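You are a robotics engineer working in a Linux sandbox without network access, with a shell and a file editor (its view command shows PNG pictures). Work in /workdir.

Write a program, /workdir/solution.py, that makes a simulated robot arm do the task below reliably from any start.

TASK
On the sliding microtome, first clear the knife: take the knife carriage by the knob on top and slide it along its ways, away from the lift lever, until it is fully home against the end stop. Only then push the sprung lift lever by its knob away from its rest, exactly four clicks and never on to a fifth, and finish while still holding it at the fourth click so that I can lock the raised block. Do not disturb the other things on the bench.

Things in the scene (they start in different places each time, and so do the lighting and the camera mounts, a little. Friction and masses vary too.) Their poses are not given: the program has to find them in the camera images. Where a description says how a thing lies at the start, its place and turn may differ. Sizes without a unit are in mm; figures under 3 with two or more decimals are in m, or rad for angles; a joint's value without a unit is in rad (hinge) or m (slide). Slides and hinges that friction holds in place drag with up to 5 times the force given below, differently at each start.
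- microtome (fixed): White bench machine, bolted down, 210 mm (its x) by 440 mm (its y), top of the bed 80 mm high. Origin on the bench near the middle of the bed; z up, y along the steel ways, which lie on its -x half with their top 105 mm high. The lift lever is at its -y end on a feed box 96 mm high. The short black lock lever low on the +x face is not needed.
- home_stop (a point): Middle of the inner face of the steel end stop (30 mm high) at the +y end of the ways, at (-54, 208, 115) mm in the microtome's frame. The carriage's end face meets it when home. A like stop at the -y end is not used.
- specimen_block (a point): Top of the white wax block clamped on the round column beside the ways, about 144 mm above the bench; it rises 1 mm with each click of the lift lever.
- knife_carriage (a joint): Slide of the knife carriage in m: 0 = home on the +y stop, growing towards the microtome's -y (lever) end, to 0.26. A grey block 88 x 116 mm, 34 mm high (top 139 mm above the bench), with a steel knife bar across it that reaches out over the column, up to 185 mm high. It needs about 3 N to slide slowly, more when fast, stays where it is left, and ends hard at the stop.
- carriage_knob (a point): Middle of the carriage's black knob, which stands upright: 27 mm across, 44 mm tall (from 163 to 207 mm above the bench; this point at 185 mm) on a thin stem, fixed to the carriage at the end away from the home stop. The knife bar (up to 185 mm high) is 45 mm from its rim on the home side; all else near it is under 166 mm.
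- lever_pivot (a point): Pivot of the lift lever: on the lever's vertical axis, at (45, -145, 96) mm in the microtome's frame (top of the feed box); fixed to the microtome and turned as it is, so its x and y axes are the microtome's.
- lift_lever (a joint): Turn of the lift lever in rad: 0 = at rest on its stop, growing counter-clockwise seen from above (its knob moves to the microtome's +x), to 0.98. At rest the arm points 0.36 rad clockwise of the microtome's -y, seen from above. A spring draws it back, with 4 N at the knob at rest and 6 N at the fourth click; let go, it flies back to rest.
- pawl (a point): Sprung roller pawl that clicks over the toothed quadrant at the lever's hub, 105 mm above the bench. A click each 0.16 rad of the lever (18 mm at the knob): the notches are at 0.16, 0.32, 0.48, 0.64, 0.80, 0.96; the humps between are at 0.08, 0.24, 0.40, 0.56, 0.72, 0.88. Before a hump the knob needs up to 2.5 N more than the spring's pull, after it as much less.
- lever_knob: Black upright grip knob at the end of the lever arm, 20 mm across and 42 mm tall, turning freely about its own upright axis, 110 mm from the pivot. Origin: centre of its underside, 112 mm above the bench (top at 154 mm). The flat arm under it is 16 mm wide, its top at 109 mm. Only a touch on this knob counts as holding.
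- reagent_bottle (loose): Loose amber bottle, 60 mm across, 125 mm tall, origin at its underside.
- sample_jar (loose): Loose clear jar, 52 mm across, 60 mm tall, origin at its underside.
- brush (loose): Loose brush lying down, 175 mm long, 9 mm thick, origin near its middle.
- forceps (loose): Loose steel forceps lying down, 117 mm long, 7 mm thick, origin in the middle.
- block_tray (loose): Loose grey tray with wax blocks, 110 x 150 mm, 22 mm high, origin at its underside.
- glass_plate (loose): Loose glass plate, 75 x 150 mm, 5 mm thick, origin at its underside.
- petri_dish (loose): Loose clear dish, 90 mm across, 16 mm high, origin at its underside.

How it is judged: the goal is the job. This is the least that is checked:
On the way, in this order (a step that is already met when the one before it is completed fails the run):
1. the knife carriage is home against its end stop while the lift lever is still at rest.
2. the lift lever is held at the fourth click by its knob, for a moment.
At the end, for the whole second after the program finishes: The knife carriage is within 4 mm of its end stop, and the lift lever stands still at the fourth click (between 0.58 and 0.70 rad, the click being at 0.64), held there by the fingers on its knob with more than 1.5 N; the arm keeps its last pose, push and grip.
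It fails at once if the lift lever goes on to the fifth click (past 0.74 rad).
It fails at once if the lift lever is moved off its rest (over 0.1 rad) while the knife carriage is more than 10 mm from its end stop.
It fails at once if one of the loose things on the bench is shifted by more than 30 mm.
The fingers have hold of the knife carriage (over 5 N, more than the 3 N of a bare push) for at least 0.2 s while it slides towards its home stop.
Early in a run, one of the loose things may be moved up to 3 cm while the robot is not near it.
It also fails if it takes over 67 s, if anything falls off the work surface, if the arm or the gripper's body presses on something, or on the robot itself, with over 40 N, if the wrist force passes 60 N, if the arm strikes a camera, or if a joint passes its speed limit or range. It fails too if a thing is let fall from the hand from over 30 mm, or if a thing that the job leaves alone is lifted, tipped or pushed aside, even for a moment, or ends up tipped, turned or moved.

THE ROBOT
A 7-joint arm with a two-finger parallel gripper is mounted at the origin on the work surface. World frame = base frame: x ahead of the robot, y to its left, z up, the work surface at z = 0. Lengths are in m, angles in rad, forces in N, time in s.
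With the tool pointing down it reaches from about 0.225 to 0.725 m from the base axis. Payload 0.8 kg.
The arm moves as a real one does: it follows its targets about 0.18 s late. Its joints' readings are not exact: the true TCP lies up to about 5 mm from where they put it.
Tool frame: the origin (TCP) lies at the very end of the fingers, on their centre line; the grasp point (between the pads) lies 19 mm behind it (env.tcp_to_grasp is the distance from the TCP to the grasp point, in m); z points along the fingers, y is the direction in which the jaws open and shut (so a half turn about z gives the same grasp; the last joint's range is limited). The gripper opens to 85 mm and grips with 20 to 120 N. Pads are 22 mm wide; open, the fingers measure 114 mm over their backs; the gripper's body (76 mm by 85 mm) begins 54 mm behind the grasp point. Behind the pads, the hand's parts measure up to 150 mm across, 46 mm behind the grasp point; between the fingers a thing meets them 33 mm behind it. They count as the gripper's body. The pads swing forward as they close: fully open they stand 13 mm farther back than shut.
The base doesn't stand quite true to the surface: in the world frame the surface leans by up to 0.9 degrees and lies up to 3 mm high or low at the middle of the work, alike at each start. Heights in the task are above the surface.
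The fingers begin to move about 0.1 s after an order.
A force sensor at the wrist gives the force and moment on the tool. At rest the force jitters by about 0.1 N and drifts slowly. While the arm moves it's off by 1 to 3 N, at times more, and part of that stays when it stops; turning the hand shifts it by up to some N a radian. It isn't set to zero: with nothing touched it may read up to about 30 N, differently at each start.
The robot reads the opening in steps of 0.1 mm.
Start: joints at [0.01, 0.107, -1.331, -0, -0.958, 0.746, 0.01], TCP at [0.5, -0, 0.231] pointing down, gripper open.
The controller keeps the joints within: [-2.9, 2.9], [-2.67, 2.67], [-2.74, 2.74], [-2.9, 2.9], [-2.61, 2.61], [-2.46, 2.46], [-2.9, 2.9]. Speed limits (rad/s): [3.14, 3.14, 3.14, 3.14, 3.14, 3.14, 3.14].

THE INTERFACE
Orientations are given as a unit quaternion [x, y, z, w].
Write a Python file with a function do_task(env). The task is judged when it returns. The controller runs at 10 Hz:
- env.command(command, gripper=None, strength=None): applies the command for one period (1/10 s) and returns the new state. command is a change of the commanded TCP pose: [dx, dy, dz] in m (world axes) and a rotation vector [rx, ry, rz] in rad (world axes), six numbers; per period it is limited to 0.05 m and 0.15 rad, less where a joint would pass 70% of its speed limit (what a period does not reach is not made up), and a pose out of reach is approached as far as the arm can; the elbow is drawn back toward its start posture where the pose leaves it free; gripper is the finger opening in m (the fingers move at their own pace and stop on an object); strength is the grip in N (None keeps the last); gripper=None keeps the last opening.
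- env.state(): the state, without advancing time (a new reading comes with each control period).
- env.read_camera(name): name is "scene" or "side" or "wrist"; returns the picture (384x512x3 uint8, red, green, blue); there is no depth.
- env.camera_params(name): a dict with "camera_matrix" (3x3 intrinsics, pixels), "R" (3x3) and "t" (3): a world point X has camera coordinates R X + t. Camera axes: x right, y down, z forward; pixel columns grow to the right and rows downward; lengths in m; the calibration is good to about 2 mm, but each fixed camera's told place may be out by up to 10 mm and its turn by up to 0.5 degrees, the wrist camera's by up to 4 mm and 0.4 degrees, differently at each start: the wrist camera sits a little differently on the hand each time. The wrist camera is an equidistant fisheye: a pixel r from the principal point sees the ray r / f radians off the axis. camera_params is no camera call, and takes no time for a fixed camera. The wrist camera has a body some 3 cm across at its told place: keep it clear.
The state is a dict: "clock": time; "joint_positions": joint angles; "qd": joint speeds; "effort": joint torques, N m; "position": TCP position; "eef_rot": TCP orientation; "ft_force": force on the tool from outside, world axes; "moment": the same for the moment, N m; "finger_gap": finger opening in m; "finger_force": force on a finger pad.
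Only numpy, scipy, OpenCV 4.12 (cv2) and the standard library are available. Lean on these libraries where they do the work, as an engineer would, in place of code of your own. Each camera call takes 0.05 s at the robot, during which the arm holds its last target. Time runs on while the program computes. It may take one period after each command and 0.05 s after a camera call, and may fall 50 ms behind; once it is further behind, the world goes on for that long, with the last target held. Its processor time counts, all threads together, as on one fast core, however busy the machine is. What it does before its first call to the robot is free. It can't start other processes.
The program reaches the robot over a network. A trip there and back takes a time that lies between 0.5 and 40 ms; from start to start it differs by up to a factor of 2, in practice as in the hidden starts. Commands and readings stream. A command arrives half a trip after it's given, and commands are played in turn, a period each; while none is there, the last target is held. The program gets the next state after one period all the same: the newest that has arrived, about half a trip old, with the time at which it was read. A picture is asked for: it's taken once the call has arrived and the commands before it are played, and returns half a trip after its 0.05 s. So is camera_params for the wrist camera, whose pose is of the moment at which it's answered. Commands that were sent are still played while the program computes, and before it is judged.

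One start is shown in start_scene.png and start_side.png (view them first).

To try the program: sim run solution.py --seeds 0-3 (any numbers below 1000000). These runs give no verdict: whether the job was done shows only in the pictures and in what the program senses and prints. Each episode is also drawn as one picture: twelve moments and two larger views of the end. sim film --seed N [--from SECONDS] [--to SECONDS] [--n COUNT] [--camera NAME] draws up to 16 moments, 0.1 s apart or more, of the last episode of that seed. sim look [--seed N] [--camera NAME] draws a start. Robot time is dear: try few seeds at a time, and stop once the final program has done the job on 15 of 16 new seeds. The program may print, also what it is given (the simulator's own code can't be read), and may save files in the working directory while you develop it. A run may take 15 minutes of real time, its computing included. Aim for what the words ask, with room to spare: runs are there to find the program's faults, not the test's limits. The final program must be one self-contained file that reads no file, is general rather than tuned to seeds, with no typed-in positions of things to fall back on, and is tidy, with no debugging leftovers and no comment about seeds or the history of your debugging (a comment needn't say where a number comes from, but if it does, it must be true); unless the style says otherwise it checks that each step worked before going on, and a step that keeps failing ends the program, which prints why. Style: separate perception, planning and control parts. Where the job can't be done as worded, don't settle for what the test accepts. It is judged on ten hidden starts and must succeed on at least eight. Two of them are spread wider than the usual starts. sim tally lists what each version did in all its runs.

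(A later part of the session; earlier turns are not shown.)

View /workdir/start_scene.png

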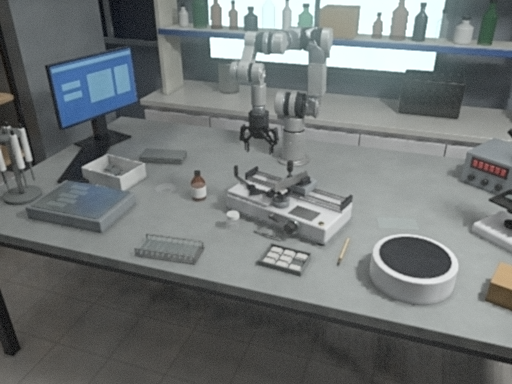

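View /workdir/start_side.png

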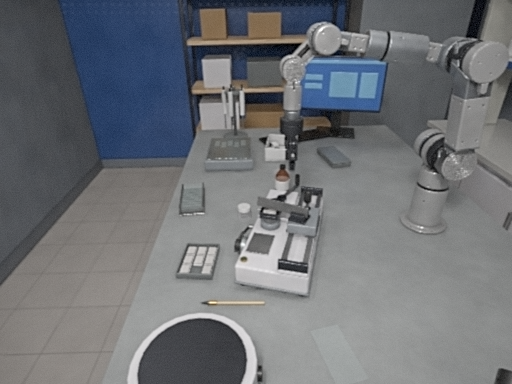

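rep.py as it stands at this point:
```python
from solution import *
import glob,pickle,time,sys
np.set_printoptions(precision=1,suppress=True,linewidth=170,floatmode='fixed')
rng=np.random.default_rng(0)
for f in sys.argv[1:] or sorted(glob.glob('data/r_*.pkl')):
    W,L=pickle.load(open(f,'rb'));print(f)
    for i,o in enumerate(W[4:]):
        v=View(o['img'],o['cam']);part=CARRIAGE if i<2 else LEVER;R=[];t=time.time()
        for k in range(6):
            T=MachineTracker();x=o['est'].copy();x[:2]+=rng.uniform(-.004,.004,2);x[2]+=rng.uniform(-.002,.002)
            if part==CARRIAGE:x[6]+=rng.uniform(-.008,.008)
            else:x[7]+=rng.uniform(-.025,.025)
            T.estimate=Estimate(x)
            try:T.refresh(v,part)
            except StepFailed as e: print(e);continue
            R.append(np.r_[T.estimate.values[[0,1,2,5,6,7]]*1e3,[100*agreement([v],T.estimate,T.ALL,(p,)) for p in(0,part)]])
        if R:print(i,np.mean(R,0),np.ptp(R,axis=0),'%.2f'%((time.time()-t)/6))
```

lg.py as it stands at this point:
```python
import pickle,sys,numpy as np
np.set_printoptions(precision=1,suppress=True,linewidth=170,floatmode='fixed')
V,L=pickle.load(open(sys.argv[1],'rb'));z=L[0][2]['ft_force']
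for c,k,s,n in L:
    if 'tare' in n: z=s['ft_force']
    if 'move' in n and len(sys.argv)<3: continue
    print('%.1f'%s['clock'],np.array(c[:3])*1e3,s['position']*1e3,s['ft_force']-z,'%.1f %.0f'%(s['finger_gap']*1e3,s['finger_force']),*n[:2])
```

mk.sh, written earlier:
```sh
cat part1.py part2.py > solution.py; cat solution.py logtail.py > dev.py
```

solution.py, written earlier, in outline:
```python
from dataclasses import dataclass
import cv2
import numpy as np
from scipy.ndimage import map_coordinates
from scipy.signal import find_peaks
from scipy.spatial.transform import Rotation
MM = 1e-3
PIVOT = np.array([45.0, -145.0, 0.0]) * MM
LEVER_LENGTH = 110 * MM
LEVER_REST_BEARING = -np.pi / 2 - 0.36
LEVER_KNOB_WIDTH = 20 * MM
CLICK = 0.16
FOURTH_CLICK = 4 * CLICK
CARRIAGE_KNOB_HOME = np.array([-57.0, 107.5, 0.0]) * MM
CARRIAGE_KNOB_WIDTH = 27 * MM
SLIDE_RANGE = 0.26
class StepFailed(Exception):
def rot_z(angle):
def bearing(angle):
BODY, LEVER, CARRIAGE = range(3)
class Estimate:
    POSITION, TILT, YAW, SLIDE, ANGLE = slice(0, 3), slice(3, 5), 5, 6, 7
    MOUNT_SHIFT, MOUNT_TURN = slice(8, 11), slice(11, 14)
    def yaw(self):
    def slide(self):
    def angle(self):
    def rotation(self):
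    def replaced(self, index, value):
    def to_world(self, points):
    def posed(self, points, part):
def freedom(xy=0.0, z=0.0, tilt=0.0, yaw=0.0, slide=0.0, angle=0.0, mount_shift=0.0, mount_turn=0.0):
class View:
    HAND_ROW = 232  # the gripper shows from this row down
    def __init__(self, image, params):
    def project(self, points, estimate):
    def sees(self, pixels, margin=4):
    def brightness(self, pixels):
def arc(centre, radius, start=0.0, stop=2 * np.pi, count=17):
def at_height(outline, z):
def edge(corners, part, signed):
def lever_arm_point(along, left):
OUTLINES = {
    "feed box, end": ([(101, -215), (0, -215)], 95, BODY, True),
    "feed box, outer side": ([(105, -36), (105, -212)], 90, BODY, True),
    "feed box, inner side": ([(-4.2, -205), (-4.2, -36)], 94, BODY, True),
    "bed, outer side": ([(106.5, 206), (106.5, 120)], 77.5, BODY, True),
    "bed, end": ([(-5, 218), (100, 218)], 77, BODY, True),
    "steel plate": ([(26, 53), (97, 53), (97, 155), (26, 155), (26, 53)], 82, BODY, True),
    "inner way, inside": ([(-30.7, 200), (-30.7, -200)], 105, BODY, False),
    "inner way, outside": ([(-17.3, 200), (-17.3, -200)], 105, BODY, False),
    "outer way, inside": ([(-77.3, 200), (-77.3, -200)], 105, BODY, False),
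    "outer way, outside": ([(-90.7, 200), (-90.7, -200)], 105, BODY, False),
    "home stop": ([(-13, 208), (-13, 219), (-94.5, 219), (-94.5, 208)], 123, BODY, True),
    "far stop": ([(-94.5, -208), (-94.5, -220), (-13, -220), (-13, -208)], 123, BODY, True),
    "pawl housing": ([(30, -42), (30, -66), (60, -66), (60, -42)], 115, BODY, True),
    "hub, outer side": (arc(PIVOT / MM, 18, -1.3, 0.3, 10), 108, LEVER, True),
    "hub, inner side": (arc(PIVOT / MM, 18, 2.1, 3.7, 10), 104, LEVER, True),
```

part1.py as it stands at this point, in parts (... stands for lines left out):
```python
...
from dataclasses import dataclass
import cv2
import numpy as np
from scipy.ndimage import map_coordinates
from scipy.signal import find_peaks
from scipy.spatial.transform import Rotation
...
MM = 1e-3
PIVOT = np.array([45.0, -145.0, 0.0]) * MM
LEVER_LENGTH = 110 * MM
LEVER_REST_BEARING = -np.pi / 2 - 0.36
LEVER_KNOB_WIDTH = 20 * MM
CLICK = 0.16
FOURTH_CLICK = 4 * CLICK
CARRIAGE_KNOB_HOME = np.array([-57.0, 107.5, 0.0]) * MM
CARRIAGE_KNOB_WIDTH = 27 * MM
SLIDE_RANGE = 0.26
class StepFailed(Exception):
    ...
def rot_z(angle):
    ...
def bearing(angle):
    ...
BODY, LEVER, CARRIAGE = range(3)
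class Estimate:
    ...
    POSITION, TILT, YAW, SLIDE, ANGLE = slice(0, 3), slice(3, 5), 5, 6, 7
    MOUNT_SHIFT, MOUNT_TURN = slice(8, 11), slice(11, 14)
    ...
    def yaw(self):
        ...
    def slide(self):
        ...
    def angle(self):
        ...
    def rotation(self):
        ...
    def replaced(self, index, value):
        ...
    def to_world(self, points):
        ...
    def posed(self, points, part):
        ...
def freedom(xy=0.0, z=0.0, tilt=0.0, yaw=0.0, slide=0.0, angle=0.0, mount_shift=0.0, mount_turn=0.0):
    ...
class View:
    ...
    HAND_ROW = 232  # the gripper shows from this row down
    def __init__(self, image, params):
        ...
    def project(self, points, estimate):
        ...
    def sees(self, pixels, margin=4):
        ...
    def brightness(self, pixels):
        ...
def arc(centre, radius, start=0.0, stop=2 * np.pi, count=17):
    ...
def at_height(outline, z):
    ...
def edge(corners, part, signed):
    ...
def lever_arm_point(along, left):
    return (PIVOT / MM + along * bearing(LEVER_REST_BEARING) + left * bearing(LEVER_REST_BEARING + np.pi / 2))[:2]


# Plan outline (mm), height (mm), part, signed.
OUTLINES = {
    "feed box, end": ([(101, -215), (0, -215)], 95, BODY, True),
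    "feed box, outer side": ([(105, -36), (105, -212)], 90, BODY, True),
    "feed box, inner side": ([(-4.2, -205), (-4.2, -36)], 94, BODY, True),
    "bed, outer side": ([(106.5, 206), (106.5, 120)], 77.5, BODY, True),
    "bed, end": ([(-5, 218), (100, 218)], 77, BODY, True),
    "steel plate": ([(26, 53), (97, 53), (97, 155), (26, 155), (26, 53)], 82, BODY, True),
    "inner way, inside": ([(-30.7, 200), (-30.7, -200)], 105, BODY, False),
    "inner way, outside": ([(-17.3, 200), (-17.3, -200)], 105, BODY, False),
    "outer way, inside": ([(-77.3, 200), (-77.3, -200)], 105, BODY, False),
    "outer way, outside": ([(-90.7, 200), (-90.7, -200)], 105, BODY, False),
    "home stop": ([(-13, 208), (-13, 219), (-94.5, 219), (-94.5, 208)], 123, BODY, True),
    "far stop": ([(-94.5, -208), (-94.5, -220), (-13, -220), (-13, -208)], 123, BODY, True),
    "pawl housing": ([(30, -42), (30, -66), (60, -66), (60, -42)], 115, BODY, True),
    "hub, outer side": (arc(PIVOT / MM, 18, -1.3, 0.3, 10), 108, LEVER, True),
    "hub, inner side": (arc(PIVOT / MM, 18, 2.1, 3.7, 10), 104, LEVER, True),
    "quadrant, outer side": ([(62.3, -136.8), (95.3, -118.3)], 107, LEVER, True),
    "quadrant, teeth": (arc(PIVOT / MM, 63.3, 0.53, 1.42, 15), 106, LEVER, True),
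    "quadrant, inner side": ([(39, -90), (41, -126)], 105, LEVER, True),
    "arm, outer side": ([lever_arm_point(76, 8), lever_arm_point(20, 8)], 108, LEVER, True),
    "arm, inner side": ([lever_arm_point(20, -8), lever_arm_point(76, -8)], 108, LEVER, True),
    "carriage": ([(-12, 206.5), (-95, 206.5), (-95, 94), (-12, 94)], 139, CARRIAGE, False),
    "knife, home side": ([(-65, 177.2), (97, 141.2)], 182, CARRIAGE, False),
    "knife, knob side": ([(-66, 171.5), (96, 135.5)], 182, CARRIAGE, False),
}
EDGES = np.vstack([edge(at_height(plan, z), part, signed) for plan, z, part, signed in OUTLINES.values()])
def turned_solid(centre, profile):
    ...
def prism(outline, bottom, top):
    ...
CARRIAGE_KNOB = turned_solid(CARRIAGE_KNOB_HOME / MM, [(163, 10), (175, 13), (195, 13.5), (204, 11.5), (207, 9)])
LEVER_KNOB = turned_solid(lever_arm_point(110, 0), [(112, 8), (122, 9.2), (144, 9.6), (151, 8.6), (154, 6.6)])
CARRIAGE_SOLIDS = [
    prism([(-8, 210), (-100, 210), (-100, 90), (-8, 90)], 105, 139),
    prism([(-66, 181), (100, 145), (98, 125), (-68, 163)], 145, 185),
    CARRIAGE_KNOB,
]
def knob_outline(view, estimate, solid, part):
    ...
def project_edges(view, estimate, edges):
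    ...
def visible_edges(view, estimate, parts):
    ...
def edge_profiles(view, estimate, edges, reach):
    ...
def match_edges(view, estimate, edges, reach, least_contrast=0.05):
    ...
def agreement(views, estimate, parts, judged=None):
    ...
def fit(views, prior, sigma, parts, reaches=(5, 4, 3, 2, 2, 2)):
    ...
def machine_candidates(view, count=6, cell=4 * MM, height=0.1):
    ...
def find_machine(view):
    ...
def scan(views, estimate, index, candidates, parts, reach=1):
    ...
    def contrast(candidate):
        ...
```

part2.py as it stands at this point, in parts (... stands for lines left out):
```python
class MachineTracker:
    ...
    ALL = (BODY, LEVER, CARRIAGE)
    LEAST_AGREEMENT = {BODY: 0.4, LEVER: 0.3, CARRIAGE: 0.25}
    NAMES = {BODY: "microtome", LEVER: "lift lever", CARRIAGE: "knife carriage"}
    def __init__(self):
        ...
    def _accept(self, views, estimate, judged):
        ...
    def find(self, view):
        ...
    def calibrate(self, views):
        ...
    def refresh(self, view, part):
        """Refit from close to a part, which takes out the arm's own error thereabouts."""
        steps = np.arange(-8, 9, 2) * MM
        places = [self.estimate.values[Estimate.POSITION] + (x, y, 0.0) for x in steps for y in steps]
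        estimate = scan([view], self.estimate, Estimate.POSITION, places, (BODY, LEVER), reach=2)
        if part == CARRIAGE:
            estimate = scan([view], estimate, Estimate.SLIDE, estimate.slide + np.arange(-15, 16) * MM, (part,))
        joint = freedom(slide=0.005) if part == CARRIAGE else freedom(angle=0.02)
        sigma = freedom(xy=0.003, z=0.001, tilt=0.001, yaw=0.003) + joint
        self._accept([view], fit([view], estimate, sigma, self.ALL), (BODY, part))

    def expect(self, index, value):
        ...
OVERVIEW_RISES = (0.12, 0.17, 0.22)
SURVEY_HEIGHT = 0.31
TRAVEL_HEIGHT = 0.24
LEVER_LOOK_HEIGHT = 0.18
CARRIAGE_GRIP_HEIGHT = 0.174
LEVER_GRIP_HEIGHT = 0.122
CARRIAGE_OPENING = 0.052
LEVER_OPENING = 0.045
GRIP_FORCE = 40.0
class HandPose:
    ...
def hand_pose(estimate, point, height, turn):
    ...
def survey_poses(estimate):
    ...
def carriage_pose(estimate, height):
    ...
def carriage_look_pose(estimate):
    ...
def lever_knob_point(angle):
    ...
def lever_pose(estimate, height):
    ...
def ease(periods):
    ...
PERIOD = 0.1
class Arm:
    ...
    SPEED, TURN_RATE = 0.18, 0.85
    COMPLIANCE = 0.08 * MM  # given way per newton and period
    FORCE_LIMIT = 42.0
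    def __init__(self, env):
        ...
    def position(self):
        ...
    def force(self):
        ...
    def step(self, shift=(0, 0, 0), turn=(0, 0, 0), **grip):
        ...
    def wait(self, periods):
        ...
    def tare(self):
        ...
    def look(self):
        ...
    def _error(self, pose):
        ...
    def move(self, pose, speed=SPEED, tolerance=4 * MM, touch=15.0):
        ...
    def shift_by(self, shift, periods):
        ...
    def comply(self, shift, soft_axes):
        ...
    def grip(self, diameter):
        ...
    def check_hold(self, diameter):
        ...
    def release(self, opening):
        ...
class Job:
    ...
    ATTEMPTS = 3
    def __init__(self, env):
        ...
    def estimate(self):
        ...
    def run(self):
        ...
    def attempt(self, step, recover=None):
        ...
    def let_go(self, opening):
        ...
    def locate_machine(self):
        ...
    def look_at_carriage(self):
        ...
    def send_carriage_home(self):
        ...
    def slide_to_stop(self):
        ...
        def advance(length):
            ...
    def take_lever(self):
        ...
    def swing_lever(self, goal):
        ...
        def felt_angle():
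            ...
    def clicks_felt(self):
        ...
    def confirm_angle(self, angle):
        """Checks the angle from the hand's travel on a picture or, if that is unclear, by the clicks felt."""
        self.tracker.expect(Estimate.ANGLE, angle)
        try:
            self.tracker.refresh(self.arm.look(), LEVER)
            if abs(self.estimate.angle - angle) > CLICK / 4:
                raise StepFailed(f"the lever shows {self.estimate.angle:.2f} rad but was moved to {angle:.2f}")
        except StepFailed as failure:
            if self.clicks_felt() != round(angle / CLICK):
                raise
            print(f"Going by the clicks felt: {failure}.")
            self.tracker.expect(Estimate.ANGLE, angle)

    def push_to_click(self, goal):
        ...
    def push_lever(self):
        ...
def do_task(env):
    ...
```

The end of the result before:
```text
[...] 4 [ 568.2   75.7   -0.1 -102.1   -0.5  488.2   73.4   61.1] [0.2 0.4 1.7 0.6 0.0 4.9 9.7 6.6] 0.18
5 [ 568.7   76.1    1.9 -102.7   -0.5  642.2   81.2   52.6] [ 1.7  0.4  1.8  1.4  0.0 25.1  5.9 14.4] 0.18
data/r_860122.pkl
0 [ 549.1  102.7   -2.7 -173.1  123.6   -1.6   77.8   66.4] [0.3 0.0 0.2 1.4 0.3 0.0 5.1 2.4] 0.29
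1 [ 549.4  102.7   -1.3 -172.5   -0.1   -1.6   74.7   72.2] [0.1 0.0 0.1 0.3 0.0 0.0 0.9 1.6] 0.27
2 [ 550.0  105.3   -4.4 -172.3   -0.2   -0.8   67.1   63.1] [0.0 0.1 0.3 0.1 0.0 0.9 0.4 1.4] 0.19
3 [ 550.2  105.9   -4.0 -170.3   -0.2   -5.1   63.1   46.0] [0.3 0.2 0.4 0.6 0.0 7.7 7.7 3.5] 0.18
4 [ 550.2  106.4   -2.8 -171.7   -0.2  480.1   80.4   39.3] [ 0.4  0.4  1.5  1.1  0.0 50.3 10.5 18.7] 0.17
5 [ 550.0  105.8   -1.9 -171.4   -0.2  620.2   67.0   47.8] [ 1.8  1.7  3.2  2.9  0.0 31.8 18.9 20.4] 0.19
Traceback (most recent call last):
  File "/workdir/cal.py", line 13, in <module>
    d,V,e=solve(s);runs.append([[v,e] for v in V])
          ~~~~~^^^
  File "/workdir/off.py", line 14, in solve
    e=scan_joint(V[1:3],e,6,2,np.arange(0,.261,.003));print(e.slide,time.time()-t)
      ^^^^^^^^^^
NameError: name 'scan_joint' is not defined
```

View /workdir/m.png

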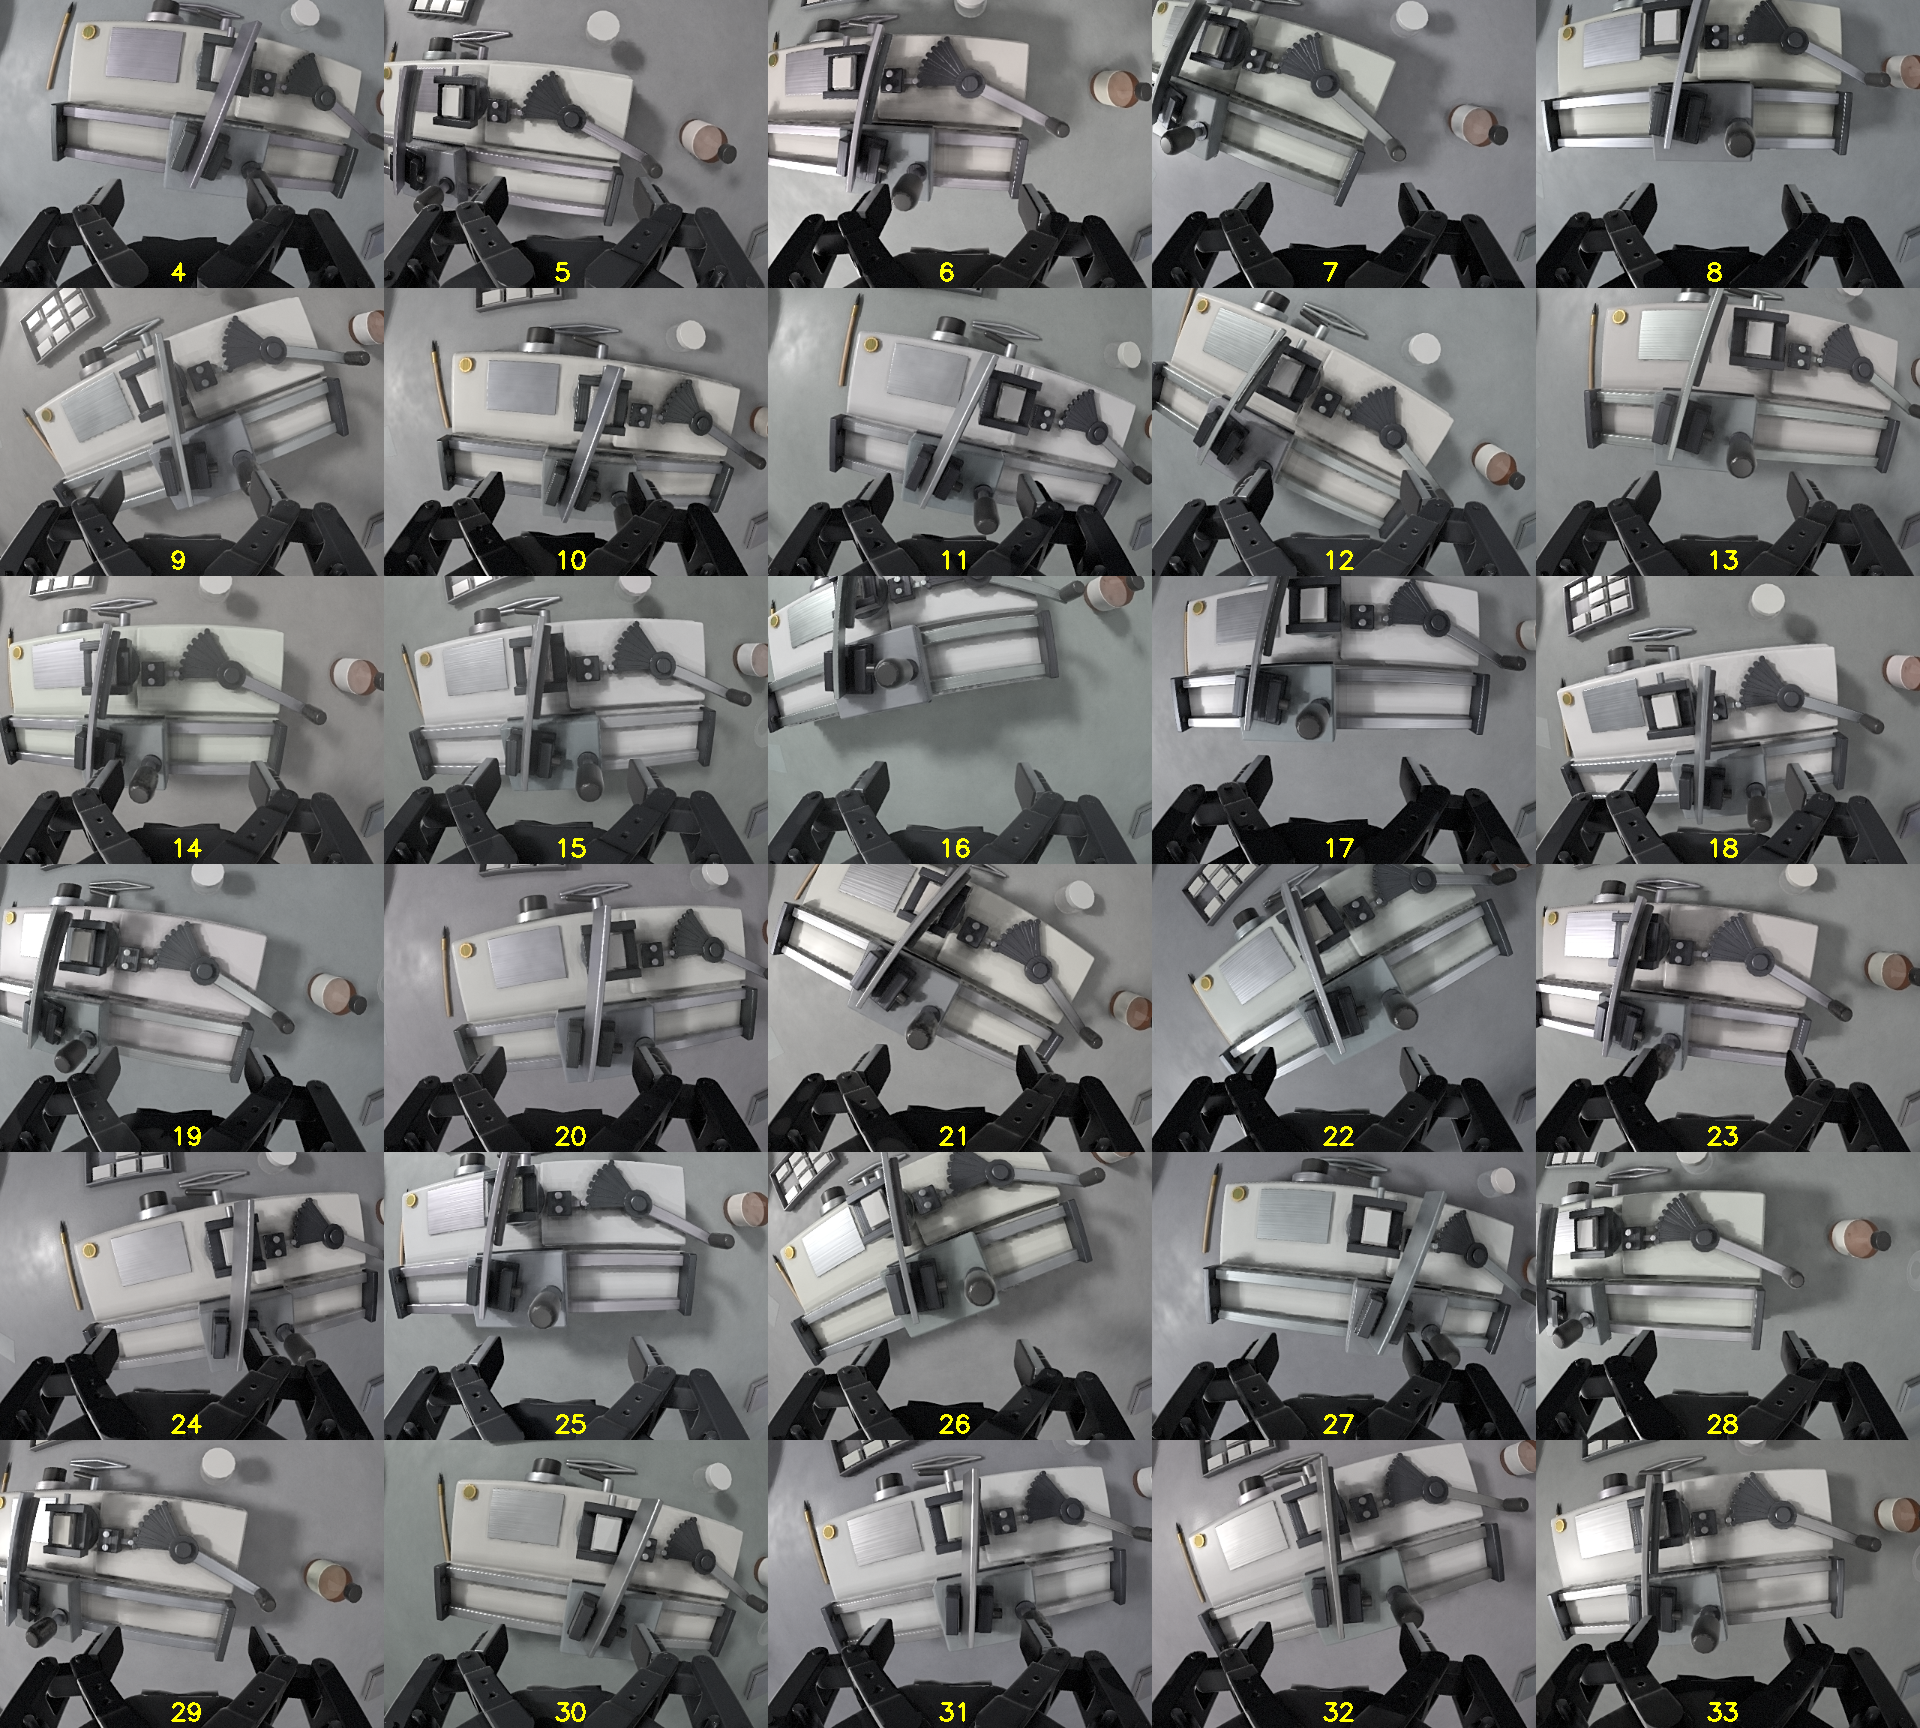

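```bash
cd /workdir; python3 - <<'E'
s=open('part1.py').read()
s=s.replace("[lever_arm_point(76, 8), lever_arm_point(20, 8)], 108, LEVER, True","[lever_arm_point(96, 7.4), lever_arm_point(20, 7.4)], 109, LEVER, False")
s=s.replace("[lever_arm_point(20, -8), lever_arm_point(76, -8)], 108, LEVER, True","[lever_arm_point(20, -7.4), lever_arm_point(96, -7.4)], 109, LEVER, False")
open('part1.py','w').write(s)
s=open('part2.py').read()
s=s.replace('''        joint = freedom(slide=0.005) if part == CARRIAGE else freedom(angle=0.02)
''','''            joint = freedom(slide=0.005)
        else:
            estimate = scan([view], estimate, Estimate.ANGLE, estimate.angle + np.linspace(-0.06, 0.06, 25), (part,), 2)
            joint = freedom(angle=0.02)
''')
s=s.replace('''            self.tracker.expect(Estimate.ANGLE, angle)

    def push_to''','''        else:
            angle = (angle + self.estimate.angle) / 2
        self.tracker.expect(Estimate.ANGLE, angle)

    def push_to''')
open('part2.py','w').write(s)
E
sh mk.sh; python3 rep.py | egrep -v "^[01] "; python3 - <<'E'
from solution import *
import pickle
c=pickle.load(open('data/s0.pkl','rb'))[0]['cam']
for i,f in enumerate(open('l.txt')):
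    e,a=find_machine(View(cv2.imread(f.strip())[...,::-1].copy(),c));print(i+4,e.values[[0,1,5]].round(3),round(a,2),end=' | ')
E
echo; sim run dev.py --seeds 12,16,22,28
```

```text
data/r_182310.pkl
2 [ 545.4   -4.8   -2.6 -190.9   -0.2    7.5   89.8   73.8] [0.1 0.1 0.3 0.7 0.0 2.1 1.4 2.2] 0.28
3 [ 545.7   -4.4   -1.0 -189.7   -0.2   -8.1   79.4   73.1] [ 0.0  0.3  2.1  5.6  0.0 12.3 22.1 10.2] 0.28
4 [ 545.7   -4.0    1.4 -190.2   -0.2  498.3   76.3   59.3] [0.4 0.1 0.6 0.3 0.0 3.2 9.9 8.9] 0.30
5 [ 547.0   -4.7    3.1 -190.4   -0.2  644.1   89.0   64.3] [0.7 1.9 0.1 1.8 0.0 6.3 7.4 4.2] 0.27
data/r_58272.pkl
2 [ 541.8  -26.0    0.7 -287.8    2.4   11.3   52.1   73.6] [0.1 0.1 1.0 0.3 0.0 0.9 3.9 1.9] 0.28
3 [ 542.1  -26.8    0.8 -288.0    2.4   -0.2   61.2   66.5] [ 0.5  0.9  1.2  6.4  0.0 19.8 15.0 12.4] 0.27
4 [ 541.7  -26.2    1.2 -284.9    2.4   -3.7   64.5   62.0] [ 0.9  0.9  0.9  4.3  0.0  9.6 21.8 20.1] 0.27
5 [ 541.6  -25.8    2.5 -284.5    2.4  104.1   70.8   47.2] [ 0.7  0.3  1.3  0.7  0.0 16.6 24.9 21.0] 0.26
data/r_782027.pkl
2 [ 567.9   75.2   -1.1 -102.4   -0.5    7.9   95.2   67.7] [0.0 0.1 0.3 0.2 0.0 0.4 1.9 0.9] 0.28
3 [ 568.5   75.5   -0.3 -102.9   -0.5    2.0   88.1   66.0] [ 0.3  0.1  0.1  1.5  0.0 19.5  8.6  6.1] 0.27
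4 [ 568.3   75.7   -0.2 -102.3   -0.5  489.0   69.9   63.9] [ 0.2  0.4  1.8  0.7  0.0 20.0  7.6 10.4] 0.27
5 [ 569.2   76.2    2.3 -102.4   -0.5  648.2   80.0   58.1] [ 1.4  0.4  1.7  1.3  0.0 21.6  8.6  9.7] 0.27
data/r_860122.pkl
2 [ 550.1  105.2   -4.5 -172.8   -0.2    0.9   68.0   73.3] [0.1 0.1 0.3 0.3 0.0 0.5 0.9 3.3] 0.27
3 [ 550.3  105.9   -4.0 -170.7   -0.2    4.3   64.3   67.7] [0.3 0.1 0.3 0.7 0.0 3.5 5.7 6.6] 0.27
4 [ 550.2  106.3   -3.1 -171.8   -0.2  492.5   78.9   57.5] [ 0.1  0.4  1.5  1.1  0.0  3.2 11.1  7.3] 0.26
5 [ 551.1  105.8   -1.1 -171.5   -0.2  625.5   71.7   55.6] [ 1.8  2.3  2.4  2.8  0.0 27.7 23.7 16.1] 0.25
4 [ 0.534 -0.033 -0.142] 0.72 | 5 [ 0.501  0.151 -0.143] 0.59 | 6 [ 0.532  0.133 -0.066] 0.73 | 7 [ 0.578  0.171 -0.372] 0.64 | 8 [ 0.578  0.061 -0.   ] 0.74 | 9 [0.502 0.017 0.38 ] 0.76 | 10 [ 0.476 -0.027 -0.103] 0.77 | 11 [ 0.481 -0.048 -0.226] 0.73 | 12 [ 0.517  0.084 -0.495] 0.63 | 13 [ 0.549 -0.032 -0.09 ] 0.73 | 14 [ 0.509  0.096 -0.023] 0.67 | 15 [0.509 0.032 0.073] 0.75 | 16 [0.486 0.089 0.567] 0.18 | 17 [0.573 0.027 0.002] 0.73 | 18 [0.459 0.057 0.133] 0.77 | 19 [ 0.522  0.132 -0.184] 0.62 | 20 [ 0.51  -0.049  0.143] 0.72 | 21 [ 0.568  0.048 -0.471] 0.76 | 22 [0.545 0.002 0.539] 0.75 | 23 [ 0.525  0.108 -0.132] 0.71 | 24 [ 0.505 -0.062  0.206] 0.62 | 25 [0.56  0.066 0.03 ] 0.7 | 26 [0.549 0.067 0.388] 0.63 | 27 [ 0.523 -0.033 -0.119] 0.71 | 28 [ 0.527  0.172 -0.038] 0.68 | 29 [ 0.514  0.157 -0.156] 0.62 | 30 [ 0.503 -0.028 -0.152] 0.72 | 31 [ 0.517 -0.013  0.204] 0.8 | 32 [0.528 0.011 0.307] 0.66 | 33 [0.518 0.07  0.119] 0.74 | 
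seed 12: ran (41.54 s, 3.06 s of it while the program computed)
  peaks (forces smoothed over 0.04 s; joint_speed as a share of its limit): {'wrist_N': 18.09, 'joint_speed': 0.55}
  printed:
    t9.2 (prior 0.0 0.0) 515.2 79.9 0.9 -20.1 -5.7 -485.1 128.2 0.0 -1.8 -1.9 -0.9 -2.7 -2.0 3.6 [0.86, 0.8, 0.7]
    t11.6 (prior 128.2 0.0) 514.9 79.1 0.2 -20.3 -5.5 -483.6 127.8 0.0 -1.8 -1.9 -0.9 -2.7 -2.0 3.6 [0.79, 0.7]
    t23.8 (prior 0.0 0.0) 514.2 79.5 1.4 -21.2 -4.9 -481.6 -0.6 0.0 -1.8 -1.9 -0.9 -2.7 -2.0 3.6 [0.86, 0.69]
    t27.8 (prior -0.6 0.0) 516.7 81.7 -1.2 -20.5 -4.6 -480.5 -0.6 6.1 -1.8 -1.9 -0.9 -2.7 -2.0 3.6 [0.83, 0.72]
    t32.0 (prior -0.6 6.1) 517.4 82.0 -0.8 -20.1 -4.0 -481.2 -0.6 7.8 -1.8 -1.9 -0.9 -2.7 -2.0 3.6 [0.73, 0.64]
    t36.4 (prior -0.6 480.5) 517.6 82.5 -0.9 -19.9 -3.4 -481.0 -0.6 485.1 -1.8 -1.9 -0.9 -2.7 -2.0 3.6 [0.83, 0.62]
    t39.0 (prior -0.6 642.6) 517.3 83.2 -0.1 -19.6 -3.2 -478.8 -0.6 646.6 -1.8 -1.9 -0.9 -2.7 -2.0 3.6 [0.59, 0.59]
    The carriage is home and the lever is held at 0.645 rad (4 clicks felt).
    data/r_788170.pkl
seed 16: ran (41.13 s, 3.1 s of it while the program computed)
  peaks (forces smoothed over 0.04 s; joint_speed as a share of its limit): {'wrist_N': 17.77, 'joint_speed': 0.51}
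  printed:
    t8.5 (prior 0.0 0.0) 608.8 110.9 -1.6 -0.6 -16.4 184.8 158.0 0.0 -4.6 -0.1 -1.4 -9.0 7.6 12.7 [0.79, 0.83, 0.71]
    t10.9 (prior 158.0 0.0) 608.9 110.4 -1.7 -0.6 -15.5 184.8 157.7 0.0 -4.6 -0.1 -1.4 -9.0 7.6 12.7 [0.81, 0.68]
    t23.7 (prior 0.3 0.0) 609.0 109.2 -1.8 -1.7 -15.2 186.2 -0.6 0.0 -4.6 -0.1 -1.4 -9.0 7.6 12.7 [0.81, 0.67]
    t27.6 (prior -0.6 0.0) 610.9 112.6 -1.8 -1.8 -14.5 186.8 -0.6 8.0 -4.6 -0.1 -1.4 -9.0 7.6 12.7 [0.63, 0.73]
    t31.6 (prior -0.6 8.0) 611.8 112.6 -1.1 -1.9 -13.9 185.2 -0.6 13.8 -4.6 -0.1 -1.4 -9.0 7.6 12.7 [0.56, 0.73]
    t36.0 (prior -0.6 482.2) 611.4 113.1 0.3 -2.2 -13.2 186.8 -0.6 489.5 -4.6 -0.1 -1.4 -9.0 7.6 12.7 [0.77, 0.49]
    t38.6 (prior -0.6 644.2) 612.2 113.3 1.4 -2.2 -13.2 185.5 -0.6 645.4 -4.6 -0.1 -1.4 -9.0 7.6 12.7 [0.64, 0.56]
    The carriage is home and the lever is held at 0.645 rad (4 clicks felt).
    data/r_479321.pkl
seed 22: ran (40.17 s, 2.98 s of it while the program computed)
  peaks (forces smoothed over 0.04 s; joint_speed as a share of its limit): {'wrist_N': 21.59, 'joint_speed': 0.47}
  printed:
    t7.9 (prior 0.0 0.0) 545.2 1.9 -1.7 2.4 5.7 550.4 139.7 0.0 -2.3 1.7 0.5 2.7 3.6 16.3 [0.93, 0.85, 0.82]
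    t10.2 (prior 139.7 0.0) 545.1 2.2 -2.6 2.5 6.4 551.2 139.9 0.0 -2.3 1.7 0.5 2.7 3.6 16.3 [0.9, 0.76]
    t22.5 (prior 0.7 0.0) 546.6 0.9 -3.4 1.2 6.1 551.7 -0.7 0.0 -2.3 1.7 0.5 2.7 3.6 16.3 [0.86, 0.81]
    t26.4 (prior -0.7 0.0) 545.9 3.6 -1.1 0.7 6.5 550.8 -0.7 7.6 -2.3 1.7 0.5 2.7 3.6 16.3 [0.95, 0.66]
    t30.5 (prior -0.7 7.6) 546.6 4.2 0.2 0.3 6.9 551.0 -0.7 -10.1 -2.3 1.7 0.5 2.7 3.6 16.3 [0.94, 0.62]
    t35.1 (prior -0.7 473.2) 546.7 3.8 0.7 0.1 7.0 551.1 -0.7 495.3 -2.3 1.7 0.5 2.7 3.6 16.3 [0.75, 0.5]
    t37.7 (prior -0.7 638.3) 546.9 3.6 0.9 -0.2 7.1 550.4 -0.7 654.1 -2.3 1.7 0.5 2.7 3.6 16.3 [0.63, 0.55]
    The carriage is home and the lever is held at 0.646 rad (4 clicks felt).
    data/r_865317.pkl
seed 28: ran (40.13 s, 3.02 s of it while the program computed)
  peaks (forces smoothed over 0.04 s; joint_speed as a share of its limit): {'wrist_N': 17.53, 'joint_speed': 0.54}
  printed:
    t8.7 (prior 0.0 0.0) 522.4 166.7 -4.4 -10.9 -1.2 -31.0 95.5 0.0 -3.4 -1.2 -1.5 3.6 1.4 7.8 [0.84, 0.84, 0.65]
    t11.1 (prior 95.5 0.0) 522.4 165.5 -5.0 -11.6 -1.5 -29.8 94.7 0.0 -3.4 -1.2 -1.5 3.6 1.4 7.8 [0.89, 0.61]
    t22.5 (prior 0.0 0.0) 522.7 165.2 -4.0 -12.7 -1.9 -29.5 -0.6 0.0 -3.4 -1.2 -1.5 3.6 1.4 7.8 [0.78, 0.71]
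    t26.5 (prior -0.6 0.0) 523.1 169.0 -5.5 -12.2 -1.4 -29.0 -0.6 6.0 -3.4 -1.2 -1.5 3.6 1.4 7.8 [0.92, 0.64]
    t30.6 (prior -0.6 6.0) 523.7 169.3 -4.9 -12.1 -1.4 -29.9 -0.6 -9.5 -3.4 -1.2 -1.5 3.6 1.4 7.8 [0.82, 0.58]
    t35.1 (prior -0.6 475.0) 523.7 169.9 -3.9 -12.3 -1.1 -29.0 -0.6 491.8 -3.4 -1.2 -1.5 3.6 1.4 7.8 [0.76, 0.5]
    t37.6 (prior -0.6 637.3) 523.4 170.0 -4.1 -12.1 -0.7 -29.0 -0.6 650.8 -3.4 -1.2 -1.5 3.6 1.4 7.8 [0.8, 0.34]
    The carriage is home and the lever is held at 0.644 rad (4 clicks felt).
    data/r_977575.pkl
seed 12 drawn, picture: /workdir/pics/film_11_12.png
seed 16 drawn, picture: /workdir/pics/film_11_16.png
seed 22 drawn, picture: /workdir/pics/film_11_22.png
seed 28 drawn, picture: /workdir/pics/film_11_28.png
4 run
```

View /workdir/pics/film_11_22.png

```bash
cd /workdir; for f in 865317 479321; do python3 lg.py data/r_$f.pkl | egrep "let_go|push_lever"; done; python3 -c "
import pickle,cv2,numpy as np
cv2.imwrite('m.png',np.vstack([np.hstack([o['img'][...,::-1] for o in pickle.load(open(f'data/r_{f}.pkl','rb'))[0][-4:]]) for f in (865317,479321,977575)]))"
```

View /workdir/m.png

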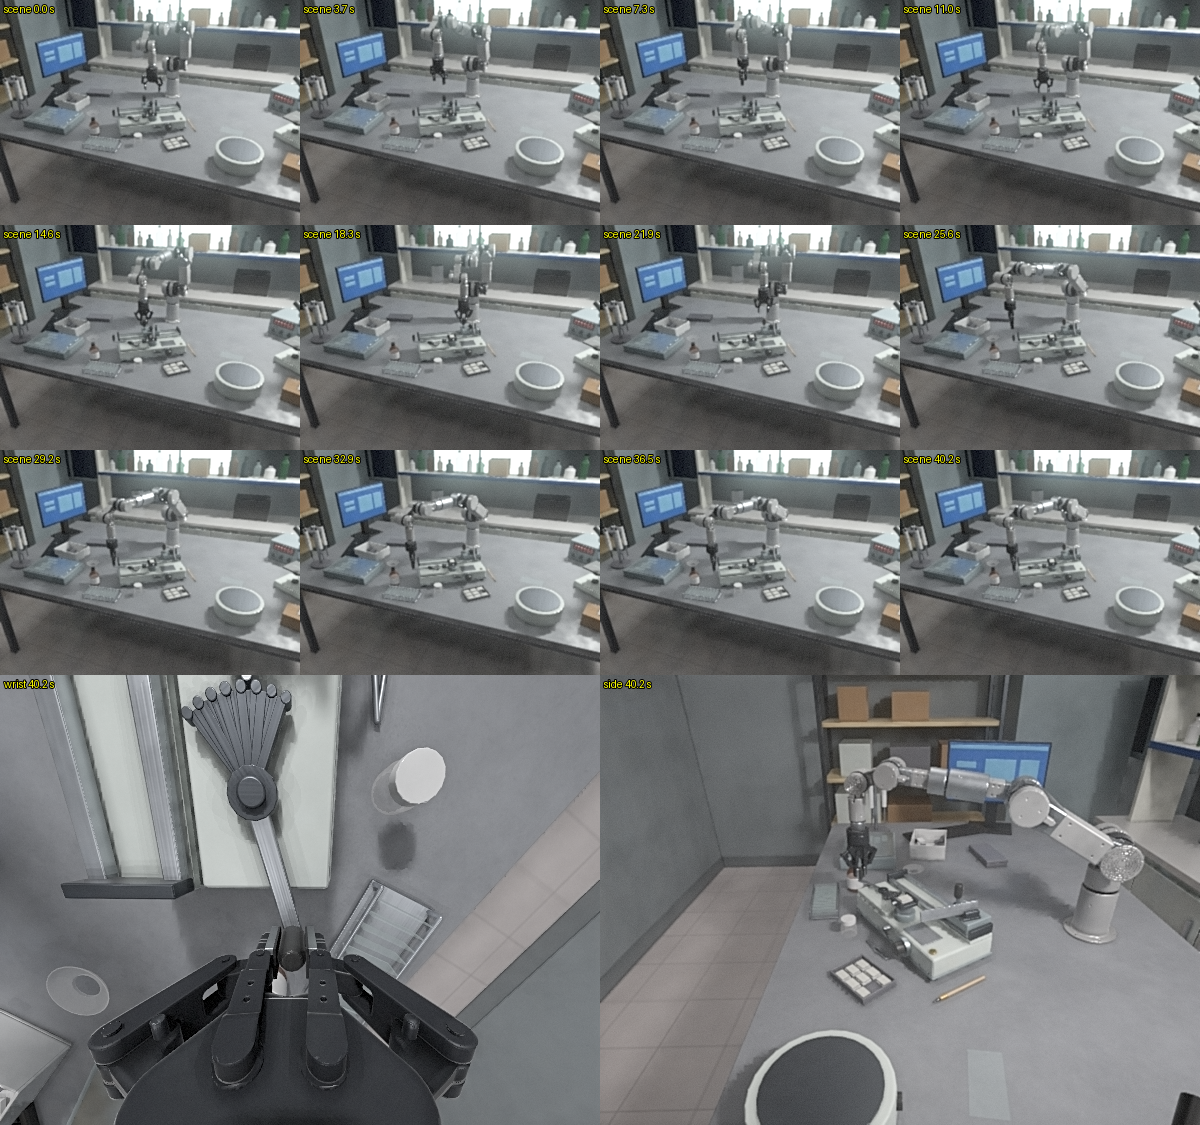

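```text
20.2 [0.0 0.0 0.0] [442.0  64.3 170.7] [ 2.9  0.5 -6.1] 25.8 43 release let_go
20.3 [0.0 0.0 0.0] [439.0  64.0 171.5] [-1.3  0.1 -0.1] 37.9 0 release let_go
20.4 [0.0 0.0 0.0] [440.2  64.0 171.9] [-0.5  0.5 -0.1] 51.5 0 release let_go
20.5 [0.0 0.0 2.6] [441.2  64.2 171.8] [ 0.7  0.5 -0.1] 52.0 0 shift_by let_go
20.6 [0.0 0.0 7.4] [441.6  64.2 172.4] [ 0.4  0.0 -0.5] 52.0 0 shift_by let_go
20.7 [ 0.0  0.0 11.1] [442.3  64.3 175.9] [ 0.1  0.7 -0.6] 52.0 0 shift_by let_go
20.8 [ 0.0  0.0 13.0] [441.9  64.2 183.4] [ 0.1 -0.4 -2.0] 52.0 0 shift_by let_go
20.9 [ 0.0  0.0 13.0] [442.4  64.3 195.0] [-0.1  0.6 -0.5] 52.0 0 shift_by let_go
21.0 [ 0.0  0.0 11.1] [442.7  64.3 207.8] [-0.0  0.1 -0.9] 52.0 0 shift_by let_go
21.1 [0.0 0.0 7.4] [442.8  64.3 219.8] [ 0.8 -0.1 -1.0] 52.0 0 shift_by let_go
21.2 [0.0 0.0 2.6] [442.8  64.3 229.4] [0.6 0.3 0.1] 52.0 0 shift_by let_go
37.8 [0.0 0.0 0.0] [ 742.3 -171.0  118.5] [-3.5 -1.5 -0.2] 18.9 46 wait push_lever
37.9 [0.0 0.0 0.0] [ 742.3 -171.0  118.5] [-3.6 -1.1  0.3] 18.9 46 wait push_lever
38.0 [0.0 0.0 0.0] [ 742.3 -171.0  118.5] [-3.7 -1.1  0.3] 18.9 46 wait push_lever
38.1 [0.0 0.0 0.0] [ 742.3 -171.1  118.5] [-3.6 -1.0  0.2] 18.9 46 wait push_lever
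38.2 [0.0 0.0 0.0] [ 742.3 -171.1  118.5] [-3.6 -1.1  0.2] 18.9 46 wait push_lever
38.3 [0.0 0.0 0.0] [ 742.2 -171.1  118.5] [-3.7 -1.0 -0.1] 18.9 46 wait push_lever
38.4 [0.0 0.0 0.0] [ 742.2 -171.1  118.5] [-3.7 -1.0 -0.1] 18.9 46 wait push_lever
38.5 [0.0 0.0 0.0] [ 742.1 -171.3  118.5] [-3.7 -1.0 -0.4] 18.9 46 wait push_lever
38.6 [0.0 0.0 0.0] [ 742.0 -171.5  118.6] [-4.2 -0.9 -0.4] 18.9 46 wait push_lever
38.7 [0.0 0.0 0.0] [ 741.9 -171.5  118.6] [-4.3 -0.8 -0.6] 18.9 46 wait push_lever
38.8 [0.0 0.0 0.0] [ 741.9 -171.5  118.6] [-4.5 -0.7 -0.7] 18.9 46 wait push_lever
38.9 [0.0 0.0 0.0] [ 741.9 -171.5  118.6] [-4.6 -0.7 -0.7] 18.9 46 wait push_lever
21.3 [0.0 0.0 0.0] [529.8 207.1 170.2] [ 2.0 -0.9 -4.2] 25.8 44 release let_go
21.4 [0.0 0.0 0.0] [528.2 208.2 170.9] [-1.4 -0.2 -1.0] 37.9 0 release let_go
21.5 [0.0 0.0 0.0] [528.7 208.0 171.9] [-0.8 -1.1  0.0] 51.5 0 release let_go
21.6 [0.0 0.0 2.6] [528.5 208.1 171.4] [-0.3  0.2 -0.6] 52.0 0 shift_by let_go
21.7 [0.0 0.0 7.4] [528.6 207.9 172.0] [ 0.2  0.3 -0.0] 52.0 0 shift_by let_go
21.8 [ 0.0  0.0 11.1] [527.3 207.3 174.5] [-1.1  0.7 -0.7] 52.0 0 shift_by let_go
21.9 [ 0.0  0.0 13.0] [528.3 207.5 183.3] [-0.3  0.8 -0.4] 52.0 0 shift_by let_go
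22.0 [ 0.0  0.0 13.0] [529.2 207.4 195.1] [-0.5 -0.1 -1.4] 52.0 0 shift_by let_go
22.1 [ 0.0  0.0 11.1] [529.5 207.2 207.6] [-0.5  0.4 -0.4] 52.0 0 shift_by let_go
22.2 [0.0 0.0 7.4] [529.7 207.2 219.6] [0.2 0.1 0.4] 52.0 0 shift_by let_go
22.3 [0.0 0.0 2.6] [529.8 207.1 229.2] [-0.7  0.4  0.4] 52.0 0 shift_by let_go
38.7 [0.0 0.0 0.0] [ 728.5 -119.8  120.2] [-5.1  1.5 -0.3] 18.8 46 wait push_lever
38.8 [0.0 0.0 0.0] [ 728.5 -119.8  120.2] [-4.9  1.5 -0.5] 18.8 46 wait push_lever
38.9 [0.0 0.0 0.0] [ 728.5 -119.8  120.2] [-5.1  1.5 -0.5] 18.8 46 wait push_lever
39.0 [0.0 0.0 0.0] [ 728.5 -119.8  120.2] [-5.0  1.5 -0.5] 18.8 46 wait push_lever
39.1 [0.0 0.0 0.0] [ 728.5 -119.8  120.2] [-5.1  1.5 -0.5] 18.8 46 wait push_lever
39.2 [0.0 0.0 0.0] [ 728.5 -119.8  120.2] [-5.3  1.5 -0.7] 18.8 46 wait push_lever
39.3 [0.0 0.0 0.0] [ 728.5 -119.8  120.3] [-5.2  1.6 -0.6] 18.8 46 wait push_lever
39.4 [0.0 0.0 0.0] [ 728.5 -119.8  120.2] [-5.2  1.6 -0.4] 18.8 46 wait push_lever
39.5 [0.0 0.0 0.0] [ 728.5 -119.8  120.2] [-5.2  1.6 -0.2] 18.8 46 wait push_lever
39.6 [0.0 0.0 0.0] [ 728.5 -119.8  120.2] [-5.3  1.6 -0.3] 18.8 46 wait push_lever
39.7 [0.0 0.0 0.0] [ 728.5 -119.8  120.2] [-5.3  1.6 -0.0] 18.8 46 wait push_lever
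39.8 [0.0 0.0 0.0] [ 728.5 -119.8  120.2] [-5.3  1.6  0.1] 18.8 46 wait push_lever
```

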